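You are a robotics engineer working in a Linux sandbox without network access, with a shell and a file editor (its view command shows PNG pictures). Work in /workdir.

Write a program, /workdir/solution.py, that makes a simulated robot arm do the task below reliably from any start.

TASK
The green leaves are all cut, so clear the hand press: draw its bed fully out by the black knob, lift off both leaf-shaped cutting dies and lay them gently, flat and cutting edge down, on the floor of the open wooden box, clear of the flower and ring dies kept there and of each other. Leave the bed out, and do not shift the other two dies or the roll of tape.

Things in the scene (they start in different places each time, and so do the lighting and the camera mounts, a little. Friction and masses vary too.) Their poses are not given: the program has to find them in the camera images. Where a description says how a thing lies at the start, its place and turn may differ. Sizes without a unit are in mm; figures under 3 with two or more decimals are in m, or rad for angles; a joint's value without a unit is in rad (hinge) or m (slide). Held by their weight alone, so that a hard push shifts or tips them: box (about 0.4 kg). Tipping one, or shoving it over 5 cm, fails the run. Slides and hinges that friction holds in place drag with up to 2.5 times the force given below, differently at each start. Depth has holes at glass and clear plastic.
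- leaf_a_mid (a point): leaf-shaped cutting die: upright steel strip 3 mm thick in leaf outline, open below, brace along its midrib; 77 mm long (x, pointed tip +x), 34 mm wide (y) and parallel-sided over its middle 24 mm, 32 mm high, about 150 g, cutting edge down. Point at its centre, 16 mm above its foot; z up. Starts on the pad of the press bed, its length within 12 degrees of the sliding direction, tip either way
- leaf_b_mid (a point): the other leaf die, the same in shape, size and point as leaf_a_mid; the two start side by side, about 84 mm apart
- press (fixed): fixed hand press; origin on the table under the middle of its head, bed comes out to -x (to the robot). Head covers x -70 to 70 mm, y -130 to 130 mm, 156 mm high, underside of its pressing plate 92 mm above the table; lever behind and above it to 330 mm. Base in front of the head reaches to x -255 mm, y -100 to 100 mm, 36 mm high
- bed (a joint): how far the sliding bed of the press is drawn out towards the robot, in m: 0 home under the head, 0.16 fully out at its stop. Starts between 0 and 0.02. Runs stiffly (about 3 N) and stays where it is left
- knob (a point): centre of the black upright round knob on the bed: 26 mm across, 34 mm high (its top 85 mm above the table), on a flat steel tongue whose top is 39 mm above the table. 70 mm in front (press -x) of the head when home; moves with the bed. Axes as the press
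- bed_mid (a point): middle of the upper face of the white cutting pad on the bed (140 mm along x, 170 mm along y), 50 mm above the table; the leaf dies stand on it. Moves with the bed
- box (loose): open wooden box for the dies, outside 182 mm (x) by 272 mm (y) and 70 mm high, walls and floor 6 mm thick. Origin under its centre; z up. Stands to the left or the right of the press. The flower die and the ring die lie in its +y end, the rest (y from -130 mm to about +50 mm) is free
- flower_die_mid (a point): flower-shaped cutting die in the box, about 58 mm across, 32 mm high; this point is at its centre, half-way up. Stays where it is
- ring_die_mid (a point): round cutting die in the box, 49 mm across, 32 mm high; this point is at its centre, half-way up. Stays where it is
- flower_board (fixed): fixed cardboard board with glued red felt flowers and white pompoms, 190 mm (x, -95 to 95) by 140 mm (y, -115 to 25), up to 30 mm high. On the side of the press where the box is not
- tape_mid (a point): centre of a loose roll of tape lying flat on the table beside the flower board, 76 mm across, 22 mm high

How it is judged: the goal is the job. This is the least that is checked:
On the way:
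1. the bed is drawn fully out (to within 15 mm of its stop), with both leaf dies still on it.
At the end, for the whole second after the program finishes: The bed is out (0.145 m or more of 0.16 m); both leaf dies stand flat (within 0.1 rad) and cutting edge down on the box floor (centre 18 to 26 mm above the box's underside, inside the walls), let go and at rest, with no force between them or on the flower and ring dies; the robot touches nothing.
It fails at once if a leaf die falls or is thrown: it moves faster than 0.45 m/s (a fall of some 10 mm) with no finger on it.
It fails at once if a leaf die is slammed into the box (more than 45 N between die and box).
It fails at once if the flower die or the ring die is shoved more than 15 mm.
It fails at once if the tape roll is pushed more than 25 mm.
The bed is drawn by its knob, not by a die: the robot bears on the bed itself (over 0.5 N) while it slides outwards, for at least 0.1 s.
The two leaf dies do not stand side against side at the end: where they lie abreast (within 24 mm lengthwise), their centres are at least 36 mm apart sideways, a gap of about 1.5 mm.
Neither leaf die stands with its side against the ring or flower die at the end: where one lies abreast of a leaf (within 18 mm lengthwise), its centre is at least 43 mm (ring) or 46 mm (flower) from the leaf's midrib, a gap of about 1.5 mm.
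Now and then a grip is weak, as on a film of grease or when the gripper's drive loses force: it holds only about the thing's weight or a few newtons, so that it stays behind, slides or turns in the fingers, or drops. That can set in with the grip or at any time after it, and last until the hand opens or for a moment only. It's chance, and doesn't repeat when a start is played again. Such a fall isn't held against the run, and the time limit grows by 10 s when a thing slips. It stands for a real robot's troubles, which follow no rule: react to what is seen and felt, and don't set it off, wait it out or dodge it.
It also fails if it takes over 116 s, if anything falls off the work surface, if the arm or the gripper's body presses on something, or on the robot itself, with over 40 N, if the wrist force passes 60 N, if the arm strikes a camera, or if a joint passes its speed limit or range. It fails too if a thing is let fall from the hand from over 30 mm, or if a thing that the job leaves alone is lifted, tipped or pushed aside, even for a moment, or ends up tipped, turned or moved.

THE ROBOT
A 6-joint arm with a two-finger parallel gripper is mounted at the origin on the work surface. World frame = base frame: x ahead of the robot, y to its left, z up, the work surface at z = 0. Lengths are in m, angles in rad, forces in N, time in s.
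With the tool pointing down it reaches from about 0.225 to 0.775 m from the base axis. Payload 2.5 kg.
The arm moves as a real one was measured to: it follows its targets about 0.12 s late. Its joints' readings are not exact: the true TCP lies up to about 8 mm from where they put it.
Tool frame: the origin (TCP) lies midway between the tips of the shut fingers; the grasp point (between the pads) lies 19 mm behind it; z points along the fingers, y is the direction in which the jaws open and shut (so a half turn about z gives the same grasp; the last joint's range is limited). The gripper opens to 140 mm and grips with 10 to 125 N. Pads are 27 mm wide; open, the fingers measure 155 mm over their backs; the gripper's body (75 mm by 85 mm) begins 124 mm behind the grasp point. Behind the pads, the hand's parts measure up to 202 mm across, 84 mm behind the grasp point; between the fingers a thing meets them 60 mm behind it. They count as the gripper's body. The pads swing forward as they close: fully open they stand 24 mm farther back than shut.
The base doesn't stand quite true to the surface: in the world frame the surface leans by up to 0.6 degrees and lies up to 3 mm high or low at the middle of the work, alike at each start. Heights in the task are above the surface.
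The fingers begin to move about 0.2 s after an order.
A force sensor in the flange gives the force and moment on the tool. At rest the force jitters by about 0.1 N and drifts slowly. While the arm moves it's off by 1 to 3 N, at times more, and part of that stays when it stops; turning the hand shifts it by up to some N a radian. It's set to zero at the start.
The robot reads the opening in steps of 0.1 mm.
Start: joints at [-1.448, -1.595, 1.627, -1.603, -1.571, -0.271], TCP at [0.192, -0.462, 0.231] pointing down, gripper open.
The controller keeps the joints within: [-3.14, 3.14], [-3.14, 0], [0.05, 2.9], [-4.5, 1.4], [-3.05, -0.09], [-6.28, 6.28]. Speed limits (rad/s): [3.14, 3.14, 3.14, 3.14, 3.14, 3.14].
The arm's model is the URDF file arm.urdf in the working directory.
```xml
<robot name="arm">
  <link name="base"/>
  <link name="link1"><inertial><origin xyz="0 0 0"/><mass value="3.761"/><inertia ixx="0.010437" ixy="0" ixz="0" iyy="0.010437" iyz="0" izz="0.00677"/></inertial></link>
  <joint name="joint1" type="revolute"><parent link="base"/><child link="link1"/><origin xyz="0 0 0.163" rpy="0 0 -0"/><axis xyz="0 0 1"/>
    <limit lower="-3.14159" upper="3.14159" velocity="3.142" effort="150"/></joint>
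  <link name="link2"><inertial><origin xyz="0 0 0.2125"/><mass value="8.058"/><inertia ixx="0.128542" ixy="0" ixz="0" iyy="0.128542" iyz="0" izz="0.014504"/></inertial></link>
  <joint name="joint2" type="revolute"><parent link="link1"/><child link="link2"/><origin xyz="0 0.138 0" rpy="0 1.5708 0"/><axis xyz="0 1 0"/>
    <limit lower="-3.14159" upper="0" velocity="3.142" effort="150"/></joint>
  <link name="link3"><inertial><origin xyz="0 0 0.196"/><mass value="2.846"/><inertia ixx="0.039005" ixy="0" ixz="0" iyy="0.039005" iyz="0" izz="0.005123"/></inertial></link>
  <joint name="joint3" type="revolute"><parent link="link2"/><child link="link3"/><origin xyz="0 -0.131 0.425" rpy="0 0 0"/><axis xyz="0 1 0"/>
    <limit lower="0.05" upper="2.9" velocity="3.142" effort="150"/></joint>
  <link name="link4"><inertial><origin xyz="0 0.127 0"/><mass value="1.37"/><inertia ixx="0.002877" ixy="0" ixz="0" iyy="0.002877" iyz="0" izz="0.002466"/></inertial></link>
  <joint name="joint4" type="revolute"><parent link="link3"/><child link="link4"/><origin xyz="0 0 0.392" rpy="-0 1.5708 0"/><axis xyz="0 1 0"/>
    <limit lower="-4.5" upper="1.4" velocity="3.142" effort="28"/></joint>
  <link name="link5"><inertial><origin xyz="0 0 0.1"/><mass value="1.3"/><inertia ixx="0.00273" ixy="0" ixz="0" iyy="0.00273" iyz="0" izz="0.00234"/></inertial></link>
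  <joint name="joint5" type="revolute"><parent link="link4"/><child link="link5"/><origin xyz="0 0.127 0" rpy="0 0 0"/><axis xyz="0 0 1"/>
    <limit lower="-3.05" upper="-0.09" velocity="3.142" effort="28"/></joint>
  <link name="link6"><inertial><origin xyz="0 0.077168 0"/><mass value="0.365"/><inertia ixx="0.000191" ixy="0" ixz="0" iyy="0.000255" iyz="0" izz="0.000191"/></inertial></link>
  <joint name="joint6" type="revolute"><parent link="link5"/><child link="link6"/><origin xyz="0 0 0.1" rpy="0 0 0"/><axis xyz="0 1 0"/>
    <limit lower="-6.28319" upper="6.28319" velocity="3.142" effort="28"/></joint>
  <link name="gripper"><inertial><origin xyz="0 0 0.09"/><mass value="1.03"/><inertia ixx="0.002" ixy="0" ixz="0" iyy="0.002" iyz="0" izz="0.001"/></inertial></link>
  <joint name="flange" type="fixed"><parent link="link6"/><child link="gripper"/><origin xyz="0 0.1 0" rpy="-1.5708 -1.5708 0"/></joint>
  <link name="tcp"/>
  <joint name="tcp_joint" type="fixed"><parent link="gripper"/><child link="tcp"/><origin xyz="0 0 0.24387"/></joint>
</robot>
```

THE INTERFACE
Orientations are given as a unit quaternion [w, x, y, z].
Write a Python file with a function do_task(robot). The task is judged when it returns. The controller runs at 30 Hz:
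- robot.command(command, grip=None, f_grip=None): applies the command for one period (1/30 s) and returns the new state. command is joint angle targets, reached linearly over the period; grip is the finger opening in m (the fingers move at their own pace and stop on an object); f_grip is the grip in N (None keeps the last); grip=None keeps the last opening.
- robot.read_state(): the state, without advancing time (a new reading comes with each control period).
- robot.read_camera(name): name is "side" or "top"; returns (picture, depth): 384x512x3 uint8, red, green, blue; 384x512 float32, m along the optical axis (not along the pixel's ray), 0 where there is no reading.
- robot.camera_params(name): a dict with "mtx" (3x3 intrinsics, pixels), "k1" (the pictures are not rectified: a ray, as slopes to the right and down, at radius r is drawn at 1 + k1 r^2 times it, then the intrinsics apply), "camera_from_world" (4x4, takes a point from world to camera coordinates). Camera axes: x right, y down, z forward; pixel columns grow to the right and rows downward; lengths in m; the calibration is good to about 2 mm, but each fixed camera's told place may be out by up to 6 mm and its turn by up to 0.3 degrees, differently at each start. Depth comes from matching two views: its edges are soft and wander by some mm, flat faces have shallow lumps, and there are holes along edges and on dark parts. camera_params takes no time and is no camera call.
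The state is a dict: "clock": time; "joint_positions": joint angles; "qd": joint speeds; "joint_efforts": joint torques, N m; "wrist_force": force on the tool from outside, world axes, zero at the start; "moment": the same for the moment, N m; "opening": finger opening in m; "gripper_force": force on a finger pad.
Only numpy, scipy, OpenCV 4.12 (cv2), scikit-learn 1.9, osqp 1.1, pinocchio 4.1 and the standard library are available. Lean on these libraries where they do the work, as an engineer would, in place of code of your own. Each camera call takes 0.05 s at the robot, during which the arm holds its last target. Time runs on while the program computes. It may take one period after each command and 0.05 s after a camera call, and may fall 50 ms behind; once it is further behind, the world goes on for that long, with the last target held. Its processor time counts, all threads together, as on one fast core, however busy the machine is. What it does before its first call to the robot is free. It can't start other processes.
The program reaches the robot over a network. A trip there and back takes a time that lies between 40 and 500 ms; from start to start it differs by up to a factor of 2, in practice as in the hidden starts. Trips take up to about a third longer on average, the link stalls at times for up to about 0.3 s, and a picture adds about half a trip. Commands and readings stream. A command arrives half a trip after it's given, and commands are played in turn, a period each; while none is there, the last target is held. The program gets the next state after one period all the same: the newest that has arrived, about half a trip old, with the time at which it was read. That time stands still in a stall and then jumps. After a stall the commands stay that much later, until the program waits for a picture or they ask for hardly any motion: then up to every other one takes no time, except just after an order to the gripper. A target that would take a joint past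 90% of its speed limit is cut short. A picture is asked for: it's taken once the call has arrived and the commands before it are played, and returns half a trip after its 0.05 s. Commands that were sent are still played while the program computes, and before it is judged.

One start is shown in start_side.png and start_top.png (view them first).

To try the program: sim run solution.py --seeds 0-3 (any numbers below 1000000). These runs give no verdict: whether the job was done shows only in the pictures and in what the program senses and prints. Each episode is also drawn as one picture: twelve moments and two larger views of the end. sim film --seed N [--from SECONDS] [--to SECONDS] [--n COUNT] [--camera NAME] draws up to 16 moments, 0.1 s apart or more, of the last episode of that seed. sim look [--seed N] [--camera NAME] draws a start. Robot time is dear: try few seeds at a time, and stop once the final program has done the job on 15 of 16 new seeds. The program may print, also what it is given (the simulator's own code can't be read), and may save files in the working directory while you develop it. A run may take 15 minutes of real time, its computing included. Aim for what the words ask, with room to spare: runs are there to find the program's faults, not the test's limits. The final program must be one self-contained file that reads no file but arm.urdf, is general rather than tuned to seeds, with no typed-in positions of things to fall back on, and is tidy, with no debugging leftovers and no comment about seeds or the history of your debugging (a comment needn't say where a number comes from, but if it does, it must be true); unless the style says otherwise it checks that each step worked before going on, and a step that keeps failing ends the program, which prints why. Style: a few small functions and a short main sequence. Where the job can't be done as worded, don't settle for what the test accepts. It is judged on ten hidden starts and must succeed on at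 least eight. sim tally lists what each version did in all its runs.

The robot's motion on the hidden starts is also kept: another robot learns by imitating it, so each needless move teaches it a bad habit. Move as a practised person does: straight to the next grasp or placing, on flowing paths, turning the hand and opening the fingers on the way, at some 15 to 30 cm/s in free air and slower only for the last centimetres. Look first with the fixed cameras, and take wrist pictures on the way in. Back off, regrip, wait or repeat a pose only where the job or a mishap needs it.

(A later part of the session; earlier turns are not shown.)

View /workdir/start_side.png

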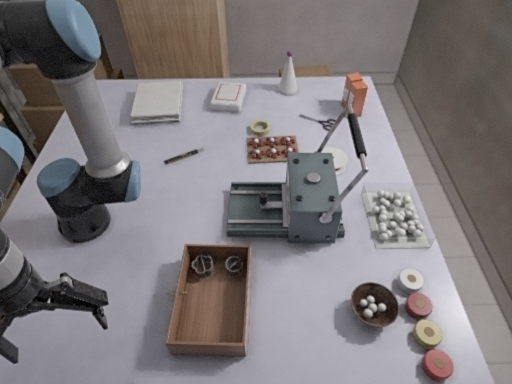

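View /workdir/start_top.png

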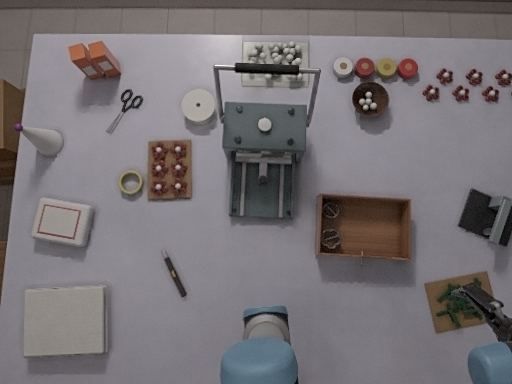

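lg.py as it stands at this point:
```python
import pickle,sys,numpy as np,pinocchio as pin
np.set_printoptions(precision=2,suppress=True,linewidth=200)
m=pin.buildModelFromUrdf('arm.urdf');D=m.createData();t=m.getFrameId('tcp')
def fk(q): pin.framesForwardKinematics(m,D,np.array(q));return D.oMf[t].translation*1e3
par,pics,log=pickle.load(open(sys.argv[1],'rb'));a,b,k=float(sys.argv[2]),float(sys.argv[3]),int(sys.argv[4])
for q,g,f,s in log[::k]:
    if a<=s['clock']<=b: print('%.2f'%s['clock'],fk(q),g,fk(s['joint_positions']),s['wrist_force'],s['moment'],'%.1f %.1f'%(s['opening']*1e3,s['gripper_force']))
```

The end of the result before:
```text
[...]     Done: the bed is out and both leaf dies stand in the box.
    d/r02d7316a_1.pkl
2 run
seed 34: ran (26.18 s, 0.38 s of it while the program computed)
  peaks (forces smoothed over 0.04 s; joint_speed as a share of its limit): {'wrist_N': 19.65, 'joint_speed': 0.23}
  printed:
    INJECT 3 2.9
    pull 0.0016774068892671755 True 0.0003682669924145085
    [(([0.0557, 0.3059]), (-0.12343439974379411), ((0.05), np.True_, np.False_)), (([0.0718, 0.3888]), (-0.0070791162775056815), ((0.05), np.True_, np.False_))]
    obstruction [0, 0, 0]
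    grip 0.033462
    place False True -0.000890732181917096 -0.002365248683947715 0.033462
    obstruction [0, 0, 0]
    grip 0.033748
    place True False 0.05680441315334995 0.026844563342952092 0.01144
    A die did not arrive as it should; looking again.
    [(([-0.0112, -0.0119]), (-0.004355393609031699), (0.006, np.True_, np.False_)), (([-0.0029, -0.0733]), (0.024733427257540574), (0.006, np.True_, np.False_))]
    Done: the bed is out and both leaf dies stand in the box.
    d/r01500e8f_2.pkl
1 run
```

```bash
cd /workdir; sim film --seed 13 --from 58 --to 76 --n 12 --camera side
```

```text
picture: /workdir/pics/part_0_13.png
```

View /workdir/pics/part_0_13.png

```bash
cd /workdir; python3 lg.py d/r02d7316a_1.pkl 59 74 9; cat solution.py
```

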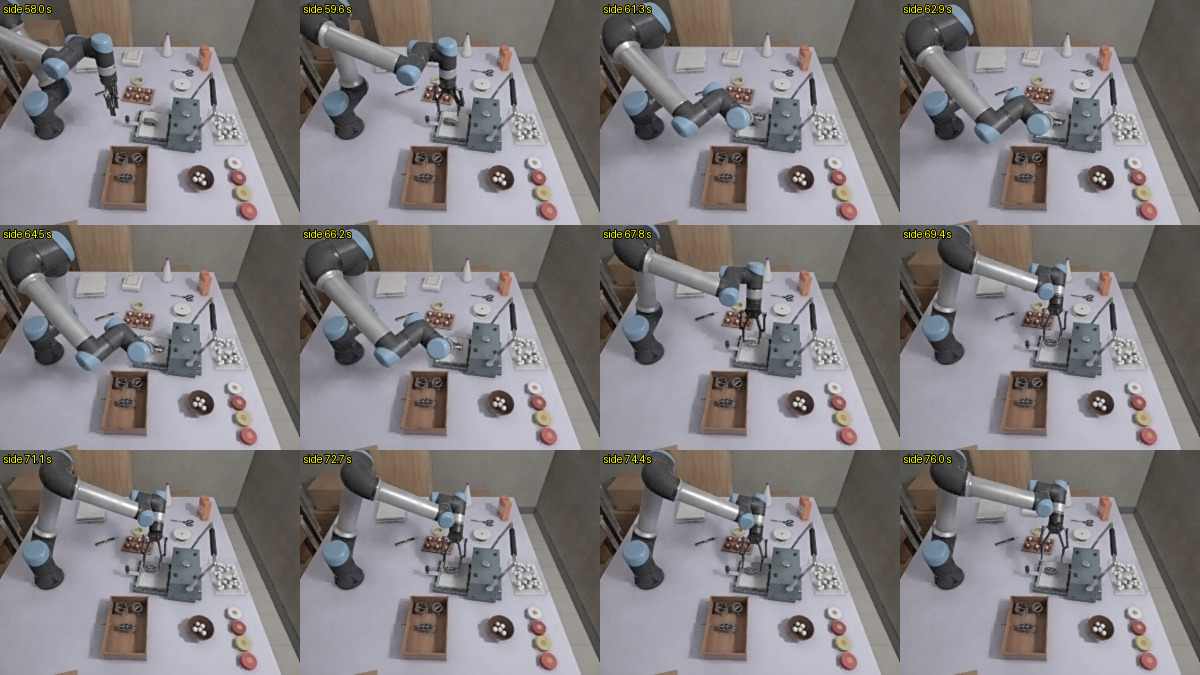

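```text
59.08 [514.78   0.19 120.11] 0.095 [450.91  -1.33 127.34] [ 0.99 -2.41  0.3 ] [-0.02  0.01  0.08] 95.0 0.0
59.39 [551.98   1.02 116.02] 0.095 [504.6   -0.12 121.37] [ 2.04 -1.59 -0.83] [-0.02  0.04  0.09] 95.0 0.0
59.67 [552.92   1.04 115.91] 0.095 [545.44   0.82 116.71] [ 4.12 -2.11  0.02] [-0.03 -0.12  0.12] 95.0 0.0
60.00 [552.92   1.04 115.91] 0.095 [552.87   1.32 115.85] [ 3.9  -0.66  0.33] [ 0.01 -0.    0.11] 95.0 0.0
60.29 [552.92   1.04 115.91] 0.095 [552.64   1.36 115.55] [ 3.32 -1.78  0.31] [-0.35  0.05  0.11] 95.0 0.0
60.56 [552.92   1.04 115.91] 0.095 [552.43   1.39 115.35] [ 3.66 -2.67 -0.97] [-0.82  0.1   0.11] 95.0 0.0
60.87 [552.92   1.04 115.38] 0.095 [552.57   1.11 115.48] [ 3.8  -2.87 -1.33] [-1.31  0.17  0.1 ] 95.0 0.0
61.19 [552.92   1.04  96.07] 0.095 [552.9    0.89 115.49] [ 3.54 -2.78 -0.78] [-1.37  0.17  0.09] 95.0 0.0
61.50 [552.92   1.04  90.9 ] 0.095 [552.95   1.02 100.27] [ 3.59 -2.41 -1.13] [-1.42  0.17  0.09] 95.0 0.0
61.79 [552.92   1.04  87.67] 0.095 [552.88   1.07  91.05] [ 3.33 -3.42 -1.07] [-1.41  0.17  0.09] 95.0 0.0
62.09 [552.92   1.04  85.28] 0.095 [552.91   1.05  88.34] [ 3.09 -2.79 -0.76] [-1.4   0.18  0.08] 95.0 0.0
62.39 [552.92   1.04  82.91] 0.095 [552.93   1.03  85.95] [ 3.15 -3.65 -0.91] [-1.41  0.17  0.08] 95.0 0.0
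62.67 [552.92   1.04  80.19] 0.095 [552.93   1.04  83.48] [ 3.55 -2.56 -0.26] [-1.39  0.17  0.09] 95.0 0.0
63.00 [552.92   1.04  77.34] 0.095 [552.92   1.04  80.45] [ 3.68 -2.78 -0.88] [-1.39  0.16  0.09] 95.0 0.0
63.28 [552.92   1.04  74.4 ] 0.095 [552.92   1.04  77.71] [ 3.06 -3.48 -1.05] [-1.39  0.17  0.08] 95.0 0.0
63.58 [552.92   1.04  71.72] 0.095 [552.91   1.05  74.98] [ 3.03 -3.15 -1.58] [-1.4   0.16  0.08] 95.0 0.0
63.90 [552.92   1.04  69.13] 0.095 [552.92   1.04  72.27] [ 3.47 -2.65 -1.07] [-1.4   0.16  0.09] 95.0 0.0
64.18 [552.92   1.04  66.52] 0.095 [552.93   1.04  69.72] [ 3.62 -2.6  -0.59] [-1.4   0.16  0.09] 95.0 0.0
64.37 [552.92   1.04  65.9 ] 0.095 [552.91   1.04  68.07] [ 2.91 -2.31 -0.7 ] [-1.38  0.16  0.09] 95.0 0.0
64.77 [552.92   1.04  65.9 ] 0.0 [552.92   1.05  65.91] [ 3.12 -3.06 -0.97] [-1.4   0.16  0.09] 95.0 0.0
65.07 [552.92   1.04  65.9 ] 0.0 [552.92   1.05  65.9 ] [ 3.35 -2.97 -1.16] [-1.4   0.16  0.09] 95.0 0.0
65.40 [552.92   1.04  69.96] 0.0 [552.98   1.07  65.98] [ 3.31 -3.11  0.33] [-1.1   0.17  0.09] 73.2 11.0
65.67 [552.92   1.04  83.81] 0.0 [552.77   1.07  66.9 ] [ 3.72 -3.41 -3.06] [-1.9   0.26  0.09] 73.2 10.7
66.00 [552.92   1.04  83.9 ] 0.0 [552.91   0.97  82.19] [ 4.3  -3.05 -3.06] [-1.75  0.22  0.1 ] 73.2 10.7
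66.29 [552.92   1.04  83.9 ] 0.0 [552.78   0.95  83.63] [ 3.12 -2.74 -3.47] [-1.8   0.24  0.08] 73.2 10.7
66.58 [552.92   1.04  83.9 ] 0.0 [552.67   1.01  83.53] [ 2.91 -3.34 -3.12] [-1.61  0.22  0.09] 73.2 10.7
66.88 [552.92   1.04  83.9 ] 0.0 [552.5    1.08  83.36] [ 3.89 -2.77 -3.04] [-1.24  0.17  0.12] 73.2 10.7
67.19 [552.92   1.04  83.9 ] 0.0 [552.36   1.11  83.19] [ 3.48 -2.54 -1.86] [-0.6   0.09  0.11] 73.2 10.7
67.48 [552.92   1.04  83.9 ] 0.0 [552.34   1.05  83.14] [ 4.3  -2.19 -1.73] [ 0.09 -0.01  0.12] 73.2 10.8
67.80 [552.92   1.04  83.9 ] 0.0 [552.41   1.05  83.28] [ 3.82 -0.23 -1.04] [ 0.77 -0.1   0.1 ] 73.2 10.8
68.10 [552.92   1.04  83.9 ] 0.0 [552.47   1.06  83.38] [ 3.47 -0.14 -1.86] [ 1.34 -0.17  0.1 ] 73.2 10.8
68.39 [552.92   1.04  83.9 ] 0.0 [552.63   1.15  83.48] [ 4.24  0.68 -1.3 ] [ 1.65 -0.21  0.08] 73.2 10.9
68.69 [552.92   1.04  83.9 ] 0.0 [552.77   1.21  83.53] [ 4.44  0.77 -1.99] [ 1.78 -0.23  0.07] 73.2 10.9
68.99 [552.92   1.04  83.9 ] 0.0 [552.81   1.12  83.68] [ 3.91  0.64 -1.47] [ 1.75 -0.22  0.07] 73.2 10.9
69.29 [552.92   1.04  81.9 ] 0.0 [552.81   1.11  83.69] [ 4.21  0.47 -1.63] [ 1.74 -0.22  0.07] 73.2 10.9
69.59 [552.92   1.04  81.3 ] 0.0 [552.85   1.11  82.62] [ 4.06  1.12 -1.26] [ 1.74 -0.23  0.08] 73.2 10.9
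69.89 [552.92   1.04  79.42] 0.0 [552.83   1.11  81.3 ] [ 4.15  0.74 -0.98] [ 1.7  -0.23  0.07] 73.2 10.9
70.17 [552.92   1.04  77.43] 0.0 [552.8    1.11  79.37] [ 3.78  0.92 -0.92] [ 1.73 -0.23  0.08] 73.2 10.9
70.50 [552.92   1.04  75.69] 0.0 [552.8    1.11  77.49] [ 4.51  0.57 -1.03] [ 1.74 -0.23  0.07] 73.2 10.9
70.79 [552.92   1.04  73.98] 0.0 [552.81   1.11  75.8 ] [ 4.47  0.6  -1.15] [ 1.74 -0.22  0.08] 73.2 10.9
71.09 [552.92   1.04  72.58] 0.0 [552.83   1.12  74.34] [ 3.88  0.69 -1.32] [ 1.74 -0.22  0.08] 73.2 10.9
71.36 [552.92   1.04  70.77] 0.0 [552.82   1.11  72.74] [ 4.05  0.99 -1.25] [ 1.74 -0.22  0.07] 73.2 10.9
71.68 [552.92   1.04  68.9 ] 0.0 [552.81   1.11  70.8 ] [ 4.15  0.95 -1.17] [ 1.74 -0.22  0.08] 73.2 10.9
72.00 [552.92   1.04  67.22] 0.0 [552.81   1.12  68.97] [ 3.65  0.68 -1.02] [ 1.73 -0.22  0.06] 73.2 10.9
72.29 [552.92   1.04  65.61] 0.0 [552.81   1.11  67.36] [ 3.94  0.4  -0.98] [ 1.73 -0.22  0.08] 73.2 10.9
72.57 [552.92   1.04  64.04] 0.0 [552.81   1.11  65.86] [ 4.09  0.68 -1.16] [ 1.73 -0.22  0.07] 73.2 10.9
72.88 [552.92   1.04  62.2 ] 0.0 [552.8    1.11  64.08] [ 4.32  0.98 -1.41] [ 1.73 -0.22  0.07] 73.2 10.9
73.18 [552.92   1.04  60.55] 0.0 [552.81   1.11  62.37] [ 3.85  0.96 -1.5 ] [ 1.73 -0.22  0.07] 73.2 10.9
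73.50 [552.92   1.04  58.76] 0.0 [552.81   1.11  60.58] [ 4.2   0.85 -1.73] [ 1.74 -0.23  0.07] 73.2 10.9
73.78 [552.92   1.04  57.9 ] 0.0 [552.82   1.12  59.04] [ 3.97  0.7  -1.08] [ 1.75 -0.23  0.06] 73.2 10.9
"""Clear the hand press: draw its bed out by the knob and lay both leaf dies in the wooden box.

A planar pose is (x, y, yaw). A hand pose is (x, y, z, yaw), fingers down, jaws along the pose's y.
Heights are above the table. Units are m, rad, N and s.
"""
from collections import deque, namedtuple

import cv2
import numpy as np
import pinocchio as pin
from scipy import ndimage, optimize

DT = 1 / 30
FAST, LADEN, NEAR = 0.28, 0.20, 0.10           # speeds: empty hand, with a die or straight up, closing in
GRIP = 10                                      # light, so that the pads slide before anything is pressed hard
HEAD_TOP, PAD_TOP, KNOB_TOP = 0.150, 0.050, 0.085
KNOB_OUT, KNOB_WIDTH = -0.300, 0.026           # the knob's x in the press frame with the bed at its stop
BOX_INNER, BOX_FLOOR, BOX_RIM = np.array([0.085, 0.130]), 0.006, 0.070
LEAF_LENGTH, LEAF_WIDTH = 0.077, 0.034
LEAF_SEEN_HEIGHT = 0.029                       # the depth pictures round off its thin, 32 mm high strip
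SLOTS = (-0.070, -0.002)                       # where the leaves go, along the box's y
BENCH = (-0.175, 0)                            # where on the pad a fallen die is righted, in the press frame
CROSSING = 0.113                               # height of the fingertips between press and box
LATEST_START = 100                             # no further round of moves is begun after this time
GRID_ORIGIN, GRID_SHAPE, CELL = np.array([0.24, -0.64]), (270, 640), 0.002

Leaf = namedtuple("Leaf", "pose foot flat fallen")
Grasp = namedtuple("Grasp", "turn width opening height")    # height: of the TCP above the die's foot
ACROSS = Grasp(0, LEAF_WIDTH, 0.060, 0.013)
NARROW = Grasp(0, LEAF_WIDTH, 0.048, 0.013)
END_ON = Grasp(np.pi / 2, LEAF_LENGTH, 0.095, 0.002)


class Failure(Exception):
    """A step that cannot be completed."""


# ---------------------------------------------------------------- geometry

def rotation(yaw):
    return np.array([[np.cos(yaw), -np.sin(yaw)], [np.sin(yaw), np.cos(yaw)]])


def to_world(pose, xy):
    return np.asarray(xy) @ rotation(pose[2]).T + pose[:2]


def to_local(pose, xy):
    return (np.asarray(xy) - pose[:2]) @ rotation(pose[2])


def raised(hand, dz):
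    return hand + (0, 0, dz, 0)


def points_in(pose, points):
    return np.c_[to_local(pose, points[:, :2]), points[:, 2]]


def nearest_yaw(yaw, reference=0.0):
    """The half-turn equivalent of yaw that is nearest to the reference."""
    return reference + (yaw - reference + np.pi / 2) % np.pi - np.pi / 2


def bounding_rectangle(points):
    """Pose (long side along y) and size of the least rectangle round the points."""
    centre, size, angle = cv2.minAreaRect(points[:, :2].astype(np.float32) * 1000)
    yaw = np.radians(angle) + (np.pi / 2 if size[0] > size[1] else 0)
    return np.r_[np.divide(centre, 1000), nearest_yaw(yaw)], np.sort(size) / 1000


def placed(poses, model):
    """Model points (m, 3) at each of the planar poses (n, 3), as (n, m, 3)."""
    c, s = np.cos(poses[:, 2:]), np.sin(poses[:, 2:])
    x, y, z = model.T
    return np.stack([poses[:, :1] + c * x - s * y, poses[:, 1:2] + s * x + c * y, z + 0 * c], -1)


def best_pose(score, pose, span, counts):
    """Coarse-to-fine grid search for the planar pose with the highest score."""
    span = np.array(span)
    for _ in range(3):
        offsets = np.meshgrid(*[np.linspace(-s, s, n) for s, n in zip(span, counts)])
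        poses = pose + np.stack(offsets, -1).reshape(-1, 3)
        pose = poses[np.argmax(score(poses))]
        span, counts = 2 * span / (np.array(counts) - 1), (7, 7, 7)
    return pose


def in_leaf(xy, margin=0.0):
    """Which points, given in a leaf die's frame, lie within its outline grown by the margin."""
    taper = np.maximum(abs(xy[..., 0]) - 0.012, 0) / (0.0265 + margin)
    return taper ** 1.5 + (xy[..., 1] / (LEAF_WIDTH / 2 + margin)) ** 2 < 1


def lattice(half_x, half_y, step=CELL):
    """Points (nx, ny, 2) that fill a rectangle centred on the origin."""
    axes = [step * np.arange(-round(h / step), round(h / step) + 1) for h in (half_x, half_y)]
    return np.stack(np.meshgrid(*axes, indexing="ij"), -1)


GRID = GRID_ORIGIN + CELL * np.moveaxis(np.indices(GRID_SHAPE), 0, -1)
LEAF_PATCH = lattice(0.046, 0.024, CELL * 0.7)
LEAF_AREA = LEAF_PATCH[in_leaf(LEAF_PATCH)]
LEAF_HALO = LEAF_PATCH[in_leaf(LEAF_PATCH, 0.007) & ~in_leaf(LEAF_PATCH, 0.002)]


def cells(xy):
    """Grid indices of positions; those off the grid go to its border."""
    index = np.clip(np.rint((xy - GRID_ORIGIN) / CELL), 0, np.subtract(GRID_SHAPE, 1)).astype(int)
    return index[..., 0], index[..., 1]


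# ---------------------------------------------------------------- seeing

class Camera:
    """A fixed camera, whose points are given as (x, y, height above the table)."""

    def __init__(self, robot, name):
        params = robot.camera_params(name)
        self.robot, self.name = robot, name
        self.mtx, self.k1 = np.array(params["mtx"]), params["k1"]
        self.pose = np.linalg.inv(params["camera_from_world"])
        pixels = np.dstack(np.mgrid[:384, :512][::-1]).astype(np.float32).reshape(-1, 1, 2)
        slopes = cv2.undistortPoints(pixels, self.mtx, np.array([self.k1, 0, 0, 0]))[:, 0]
        self.rays = (np.c_[slopes, np.ones(len(slopes))] @ self.pose[:3, :3].T).reshape(384, 512, 3)
        self.table = None
        self.shift = np.zeros(2)

    def look(self):
        self.rgb, depth = self.robot.read_camera(self.name)
        points = self.rays * np.where(depth > 0, depth, np.nan)[..., None] + self.pose[:3, 3]
        if self.table is None:
            self.table = fit_table(points[::3, ::3].reshape(-1, 3))
        points[..., 2] -= points[..., :2] @ self.table[:2] + self.table[2]
        self.points = points

    def between(self, low, high):
        """Points in a band of heights, in the frame that the cameras share."""
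        height = self.points[..., 2]
        return self.points[(height > low) & (height < high)] + np.r_[self.shift, 0]

    def crests(self, low, high):
        """As between, without the points that the soft depth edges smear down from a top to the ground."""
        height = self.points[..., 2]
        crest = height > ndimage.maximum_filter(np.nan_to_num(height), 3) - 0.007
        return self.points[crest & (height > low) & (height < high)] + np.r_[self.shift, 0]

    def sample(self, image, points):
        """The image's values where the points appear."""
        world = points.copy()
        world[..., 2] += points[..., :2] @ self.table[:2] + self.table[2]
        local = (world - self.pose[:3, 3]) @ self.pose[:3, :3]
        slopes = local[..., :2] / local[..., 2:]
        slopes *= 1 + self.k1 * (slopes ** 2).sum(-1, keepdims=True)
        uv = slopes * np.diag(self.mtx)[:2] + self.mtx[:2, 2]
        return ndimage.map_coordinates(image, [uv[..., 1], uv[..., 0]], order=1, mode="nearest")

    def groups(self, mask, gap=1):
        """Points of each sizeable patch of the mask, bridging gaps of some pixels."""
        labels, _ = ndimage.label(ndimage.binary_dilation(mask, iterations=gap))
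        sizeable = np.flatnonzero(np.bincount(labels[mask], minlength=1) > 100)
        return [self.points[mask & (labels == i)] for i in sizeable]


def fit_table(points):
    """Plane z = a x + b y + c through the work surface."""
    points = points[(abs(points - (0.5, 0, 0)) < (0.35, 0.5, 0.03)).all(1)]
    terms, keep = np.c_[points[:, :2], np.ones(len(points))], slice(None)
    for tolerance in (0.01, 0.006, 0.004, 0.004, 0.004):
        plane = np.linalg.lstsq(terms[keep], points[keep, 2], rcond=None)[0]
        keep = abs(terms @ plane - points[:, 2]) < tolerance
    return plane


def press_edges():
    """Point pairs astride the edges of the head's top, the two rails and the front of the base."""
    ends = [((x, -0.11, HEAD_TOP), (x, 0.11, HEAD_TOP)) for x in (-0.068, 0.068)]
    ends += [((-0.06, y, HEAD_TOP), (0.06, y, HEAD_TOP)) for y in (-0.118, 0.118)]
    ends += [((-0.245, y, 0.03), (-0.12, y, 0.03)) for y in (-0.066, -0.054, 0.054, 0.066)]
    ends += [((-0.255, -0.09, 0.022), (-0.255, 0.09, 0.022))]
    edges = np.array([np.linspace(a, b, 14) for a, b in ends])
    across = np.cross(edges[:, -1:] - edges[:, :1], (0, 0, 1))
    across *= 0.002 / np.linalg.norm(across, axis=-1, keepdims=True)
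    return np.stack([edges + across, edges - across])


def find_press(camera):
    """The head's flat top gives a first pose, which the edges in the picture refine."""
    tops = camera.groups(abs(camera.points[..., 2] - HEAD_TOP) < 0.007)
    pose, size = bounding_rectangle(max(tops, key=len)) if tops else (None, (0, 0))
    if not 0.12 < size[0] < 0.17:
        raise Failure(f"the {camera.name} camera does not show the press")
    image = cv2.GaussianBlur(np.log(camera.rgb[..., 0] + np.float32(5)), (0, 0), 0.6)
    edges = press_edges()

    def contrast(poses):
        values = camera.sample(image, placed(poses, edges.reshape(-1, 3))).reshape(-1, *edges.shape[:-1])
        return abs((values[:, 0] - values[:, 1]).mean(-1)).sum(-1)

    return best_pose(contrast, pose, (0.009, 0.021, 0.06), (7, 15, 9))


def find_box(camera):
    """Pose of the box from its brown rim, with +y towards the dies that are kept in it."""
    red, green, blue = np.moveaxis(camera.rgb, -1, 0)
    mask = (abs(camera.points[..., 2] - 0.062) < 0.018) & (red > 1.25 * blue) & (red > 1.1 * green)
    misfit = lambda points: abs(bounding_rectangle(points)[1] - 2 * (BOX_INNER + 0.006)).sum()
    rim = min(camera.groups(mask, gap=3), key=misfit, default=None)
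    if rim is None or misfit(rim) > 0.1:
        raise Failure(f"the {camera.name} camera does not show the box")
< truncated lines 262-388 >
... (1 if left > right else -1)

    def in_box(self, pose):
        return (abs(to_local(self.box, pose[:2])) < BOX_INNER).all()

    def is_stowed(self, leaf, other):
        """Flat on the box floor, and clear of the other leaf and of the dies that are kept there."""
        halo = to_world(leaf.pose, LEAF_PATCH[in_leaf(LEAF_PATCH, margin=0.003)])
        inside = halo[(abs(to_local(self.box, halo)) < BOX_INNER - 0.012).all(1)]
        return (leaf.flat and self.in_box(leaf.pose) and (self.ground[cells(inside)] > 0.02).sum() < 3
                and not in_leaf(to_local(other.pose, halo), margin=0.003).any())

    def free_slot(self, other):
        """A place in the free part of the box with room for the fingers beside the other leaf, or None."""
        slots = [np.r_[to_world(self.box, (0, y)), self.box[2]] for y in SLOTS]
        slots.sort(key=lambda slot: -np.linalg.norm(slot[:2] - self.press[:2]))
        outline = to_world(other.pose, LEAF_AREA)
        return next((slot for slot in slots if not (abs(to_local(slot, outline)) < (0.06, 0.04)).all(1).any()), None)

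    def choose_grasp(self, leaf):
        """The first grasp whose fingers come down in free space, or else the least obstructed; and which it is."""
        tip = leaf.foot + ACROSS.height
        points = self.top.crests(tip - 0.003, 0.16)
        points = points[~in_leaf(to_local(leaf.pose, points[:, :2]), margin=0.005)]

        def obstruction(grasp):
            x, y, height = abs(points_in(leaf.pose + (0, 0, grasp.turn), points)).T
            back = grasp.opening / 2 + np.interp(height - tip, (0, 0.045, 0.08), (0.013, 0.018, 0.038))
            return max(((x < 0.021) & (y > grasp.width / 2) & (y < back)).sum() - 4, 0)

        print("obstruction", [obstruction(g) for g in (ACROSS, NARROW, END_ON)])
        grasp = min((ACROSS, NARROW, END_ON), key=obstruction)
        return grasp, obstruction(grasp) == 0


# ---------------------------------------------------------------- moving

class Arm:
    """Streams smooth Cartesian paths, fingers down."""

    def __init__(self, robot):
        self.model = pin.buildModelFromUrdf("arm.urdf")
        self.data, self.tcp = self.model.createData(), self.model.getFrameId("tcp")
        self.robot, self.state = robot, robot.read_state()
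        self.joints = np.array(self.state["joint_positions"])
        self.target, self.velocity = self.measured(), np.zeros(4)
        self.grip, self.lean, self.lifts = None, 0.0, deque([0.0], maxlen=45)

    @property
    def opening(self):
        return self.state["opening"]

    @property
    def force(self):
        return np.array(self.state["wrist_force"])

    @property
    def bump(self):
        """Upward force on the hand, over its level of the last moments."""
        return self.lifts[-1] - np.median(self.lifts)

    def measured(self):
        pin.framesForwardKinematics(self.model, self.data, np.array(self.state["joint_positions"]))
        tool = self.data.oMf[self.tcp]
        return np.r_[tool.translation, np.arctan2(-tool.rotation[0, 1], tool.rotation[1, 1])]

    def step(self, pose):
        """Command a hand pose for one period, with the opening self.grip and the tilt self.lean about the jaw axis."""
        c, s = np.cos(pose[3]), np.sin(pose[3])
        axes = np.array([[-c, -s, 0], [-s, c, 0], [0, 0, -1]]) @ pin.exp3(np.array([0, self.lean, 0]))
        for _ in range(3):
            jacobian = pin.computeFrameJacobian(self.model, self.data, self.joints, self.tcp, pin.LOCAL_WORLD_ALIGNED)
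            tool = pin.updateFramePlacement(self.model, self.data, self.tcp)
            error = np.r_[pose[:3] - tool.translation, pin.log3(axes @ tool.rotation.T)]
            self.joints = self.joints + np.linalg.solve(jacobian, error)
        self.target, self.velocity = pose, pose - self.target
        self.state = self.robot.command(self.joints, self.grip, GRIP)
        self.lifts.append(self.force[2])

    def path(self, *legs):
        """Poses, one a period, along legs of (hand pose, speed) with the corners rounded."""
        poses, times = [self.target], [0]
        for pose, speed in legs:
            pose = np.r_[pose[:3], nearest_yaw(pose[3], poses[-1][3])]
            change = pose - poses[-1]
            times.append(times[-1] + max(np.linalg.norm(change[:3]) / speed, abs(change[3]) / 1.5, 1e-3))
            poses.append(pose)
        window = np.hanning(14)[1:-1]
        clock = DT * np.arange(2 - len(window), np.ceil(times[-1] / DT) + len(window))
        return np.transpose([np.convolve(np.interp(clock, times, values), window / window.sum(), "valid")
                             for values in np.transpose(poses)])

    def move(self, *legs, until=lambda: False, steer=lambda pose: pose):
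        """Follow the legs, each pose passed through steer. Brake and return True once the condition holds."""
        for pose in self.path(*legs):
            self.step(steer(pose))
            if until():
                self.velocity[2] = max(self.velocity[2], 0)
                while np.linalg.norm(self.velocity) > 0.001:
                    self.step(self.target + 0.7 * self.velocity)
                return True
        return False

    def feel_down(self, lowest, lead, until):
        """Sink to z = lowest, at most lead below the last reading: no delay can then make it press hard."""
        for _ in range(round(20 / DT)):
            z = self.measured()[2]
            if until():
                return True
            if z < lowest + 0.0005:
                break
            sink = np.clip(self.target[2] - max(z - lead, lowest), 0, 0.02 * DT)
            self.step(raised(self.target, -sink))
        return False

    def lean_to(self, angle):
        start, steps = self.lean, round(abs(angle - self.lean) / 0.6 / DT)
        for phase in np.linspace(0, np.pi, steps):
            self.lean = start + (angle - start) * (1 - np.cos(phase)) / 2
            self.step(self.target)

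    def wait(self, condition, timeout):
        for _ in range(round(timeout / DT)):
            if condition():
                return True
            self.step(self.target)
        return False

    def close(self):
        """Shut the fingers and wait until they bear on something or meet."""
        self.grip = 0.0
        self.wait(lambda: self.state["gripper_force"] > GRIP / 2 or self.opening < 0.005, 2.0)

    def release(self, opening):
        held, self.grip = self.opening, opening
        if not self.wait(lambda: self.opening > min(held + 0.006, opening - 0.001), 2.5):
            raise Failure("the fingers do not open")


# ---------------------------------------------------------------- the job

def pull_knob(arm, scene, start):
    """Grip the knob at press x = start and draw it out. True if the stop was felt with the knob in hand."""
    at = lambda x, height=KNOB_TOP - 0.026: scene.hand_pose(scene.press, height, (x, 0))
    inward, sideways = rotation(scene.press[2]).T
    arm.grip = 0.06
    arm.move((at(start - 0.02, 0.14), FAST), (at(start, 0.10), FAST), (at(start), NEAR))
    free, give = arm.force, np.zeros(4)
    arm.close()
    lost = lambda: arm.opening < KNOB_WIDTH - 0.008
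    near_stop = lambda: (arm.measured() - at(KNOB_OUT))[:2] @ inward < 0.006
    blocked = lambda: (arm.force - free)[:2] @ inward > (12 if near_stop() else 30)

    def give_way(pose):
        """Drift sideways to where the knob is: it deflects the arm, and holds one finger open."""
        offset = (arm.measured() - pose)[:2] @ sideways
        offset += np.sign(offset) * max(arm.opening - KNOB_WIDTH, 0) / 2
        give[:2] += 0.2 * (np.clip(offset, -0.015, 0.015) * sideways - give[:2])
        return pose + give

    arm.move((at(KNOB_OUT + 0.02), 0.15), (at(KNOB_OUT + 0.002), 0.06), (at(KNOB_OUT - 0.02), 0.01),
             until=lambda: lost() or blocked(), steer=give_way)
    at_stop = near_stop() and blocked() and not lost()
    print("pull", give[:2] @ sideways, at_stop, (arm.measured() - at(KNOB_OUT))[:2] @ inward)
    if at_stop:
        scene.hand_offset += give[:2]
    arm.release(0.06)
    return at_stop


def draw_bed(arm, scene):
    """Pull until the bed is felt or seen to be at its stop; the pictures are fresh afterwards."""
    for _ in range(4):
        start = scene.knob_x()
        if start < KNOB_OUT + 0.005:
            return
        if pull_knob(arm, scene, start):
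            return scene.look()
        print("The stop was not felt; looking for the knob again.")
        step_back(arm, scene)
    raise Failure("the bed does not come out")


def cross(arm, scene, goal, speed):
    """Legs that rise and cross to above the goal, keeping hand and die in front of the press head."""
    up = np.r_[arm.target[:2], max(arm.target[2], scene.clear_z(arm.target)), arm.target[3]]
    over = np.r_[goal[:2], scene.clear_z(goal), nearest_yaw(goal[3], up[3])]
    legs = [(up, LADEN), (over, speed)]
    (x0, y0), (x1, y1) = to_local(scene.press, [up[:2], over[:2]])
    corner = np.copysign(0.15, y0 + y1)
    if (y0 - corner) * (y1 - corner) < 0:
        share = (corner - y0) / (y1 - y0)
        via = up + share * (over - up)
        via[:2] = to_world(scene.press, (min(x0 + share * (x1 - x0), -0.15), corner))
        legs.insert(1, (via, speed))
    return legs


def pick(arm, scene, leaf, grasp, roomy):
    """Come down round the die, feeling the way if it is tight there, and grip. True if the die is held."""
    goal = scene.hand_pose(leaf.pose + (0, 0, grasp.turn), leaf.foot + grasp.height)
    struck = lambda: arm.bump > 12

    def open_on_the_way(pose):
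        if pose[2] > scene.clear_z(pose) - 0.02:
            arm.grip = grasp.opening
        return pose

    if not roomy:
        descent = []
    elif leaf.flat and grasp == ACROSS:
        descent = [(raised(goal, 0.025), LADEN), (goal, NEAR)]
    else:
        descent = [(raised(goal, 0.03), NEAR)]
    if arm.move(*cross(arm, scene, goal, FAST), *descent, until=struck, steer=open_on_the_way):
        return False
    if arm.target[2] > goal[2] + 0.001 and arm.feel_down(goal[2], 0.0035, struck):
        return False
    arm.close()
    print("grip", arm.opening)
    held = abs(arm.opening - grasp.width) < 0.008
    if not held:
        arm.release(grasp.opening)
    return held


def lay(arm, scene, place, level, grasp):
    """Carry the die to a place, set it down and let go. True if it was felt to land at that level."""
    rest = scene.hand_pose(place + (0, 0, grasp.turn), level + grasp.height)
    lost = lambda: arm.opening < grasp.width - 0.008
    # The last centimetres are slow enough to stop short of a die that has dropped under the fingers.
    descent = [(raised(rest, 0.04), LADEN), (raised(rest, 0.026), 0.045), (raised(rest, 0.002), 0.02)]
    early = arm.move(*cross(arm, scene, rest, LADEN), *descent, until=lambda: lost() or arm.bump > 15)
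    felt = not early and arm.feel_down(rest[2] - 0.006, 0.0015, lambda: lost() or arm.bump > 4)
    print("place", early, felt, arm.measured()[2] - rest[2], arm.target[2] - rest[2], arm.opening)
    arm.close()
    if arm.opening < 0.005:
        return False
    if arm.measured()[2] > rest[2] + 0.028:
        raise Failure("the die hangs askew in the fingers, or has met something on its way")
    landed = felt and not lost()
    arm.release(arm.opening + 0.014)
    return landed


def roll(arm, scene, leaf):
    """Take a fallen die on the pad by its ends and give it a quarter turn, cutting edge downwards."""
    edge = scene.towards_edge(leaf)
    goal = scene.hand_pose(leaf.pose + (0, 0, END_ON.turn), PAD_TOP + 0.013)
    goal[:2] += 0.004 * edge
    arm.grip = END_ON.opening
    arm.move(*cross(arm, scene, goal, FAST))
    lean = -np.copysign(np.pi / 4, edge @ rotation(arm.target[3])[:, 0])
    arm.lean_to(lean)
    arm.move((raised(goal, 0.025), NEAR))
    arm.feel_down(goal[2], 0.0035, lambda: arm.bump > 8)
    arm.close()
    print("rollgrip", arm.opening, arm.measured()[2] - goal[2])
    held = arm.opening > LEAF_LENGTH - 0.012
    if held:
        arm.move((raised(goal, 0.018), NEAR))
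        arm.lean_to(-lean)
        arm.wait(lambda: False, 0.8)
        print("rolled", arm.feel_down(goal[2] - 0.008, 0.002, lambda: arm.bump > 4), arm.measured()[2] - goal[2], arm.opening)
    arm.release(END_ON.opening)
    arm.move((raised(goal, 0.06), NEAR))
    arm.lean_to(0)
    return held


def step_back(arm, scene):
    """Lift the hand, draw it in so that the cameras see past it, and look."""
    x, y, z, yaw = arm.target
    z = max(z, scene.clear_z(arm.target))
    arm.move((np.r_[x, y, z, yaw], LADEN), (np.r_[max(x - 0.18, 0.28), y, z + 0.02, yaw], FAST))
    scene.look()


def plan_moves(scene, leaves):
    """The moves (die, place, level) to make before looking again. A fallen die goes to the pad once that is free."""
    leaves = sorted(leaves, key=lambda leaf: (leaf.fallen, np.linalg.norm(leaf.pose[:2] - scene.box[:2])))
    print([(to_local(scene.box, l.pose[:2]), nearest_yaw(l.pose[2] - scene.box[2]), l[1:]) for l in leaves])
    if leaves[1].fallen and (leaves[0].fallen or scene.in_box(leaves[0].pose)):
        return [(leaves[1], scene.bench, PAD_TOP)]
    todo = [i for i in (0, 1) if not (leaves[i].fallen or scene.is_stowed(leaves[i], leaves[1 - i]))]
    if todo and scene.free_slot(leaves[1 - todo[0]]) is None:
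        todo = [1 - todo[0], todo[0]]
    moves = []
    for i in todo:
        slot = scene.free_slot(leaves[1 - i])
        if slot is None:
            raise Failure("there is no room in the box")
        moves.append((leaves[i], slot, BOX_FLOOR))
        leaves[i] = leaves[i]._replace(pose=slot)
    return moves


def make_move(arm, scene, leaf, place, level):
    """Take a die to its place, or roll it if it lies fallen on the pad already. True if that went well."""
    if leaf.fallen and level == PAD_TOP and np.linalg.norm(leaf.pose[:2] - place[:2]) < 0.012:
        return roll(arm, scene, leaf)
    grasp, roomy = scene.choose_grasp(leaf)
    return pick(arm, scene, leaf, grasp, roomy) and lay(arm, scene, place, level, grasp)


def stow_leaves(arm, scene):
    """Move dies and look, until the pictures show both standing clear in the box."""
    mishaps = 0
    while moves := plan_moves(scene, scene.find_leaves()):
        if mishaps > 4 or arm.state["clock"] > LATEST_START:
            raise Failure("the leaf dies keep ending up out of place")
        if not all(make_move(arm, scene, *move) for move in moves):
            print("A die did not arrive as it should; looking again.")
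            mishaps += 1
        step_back(arm, scene)
        scene.track_box()


def do_task(robot):
    try:
        scene, arm = Scene(robot), Arm(robot)
        draw_bed(arm, scene)
        stow_leaves(arm, scene)
        if scene.knob_x() > KNOB_OUT + 0.01:
            raise Failure("the bed has not stayed out")
        print("Done: the bed is out and both leaf dies stand in the box.")
    except Failure as failure:
        print("Stopped:", failure)
```

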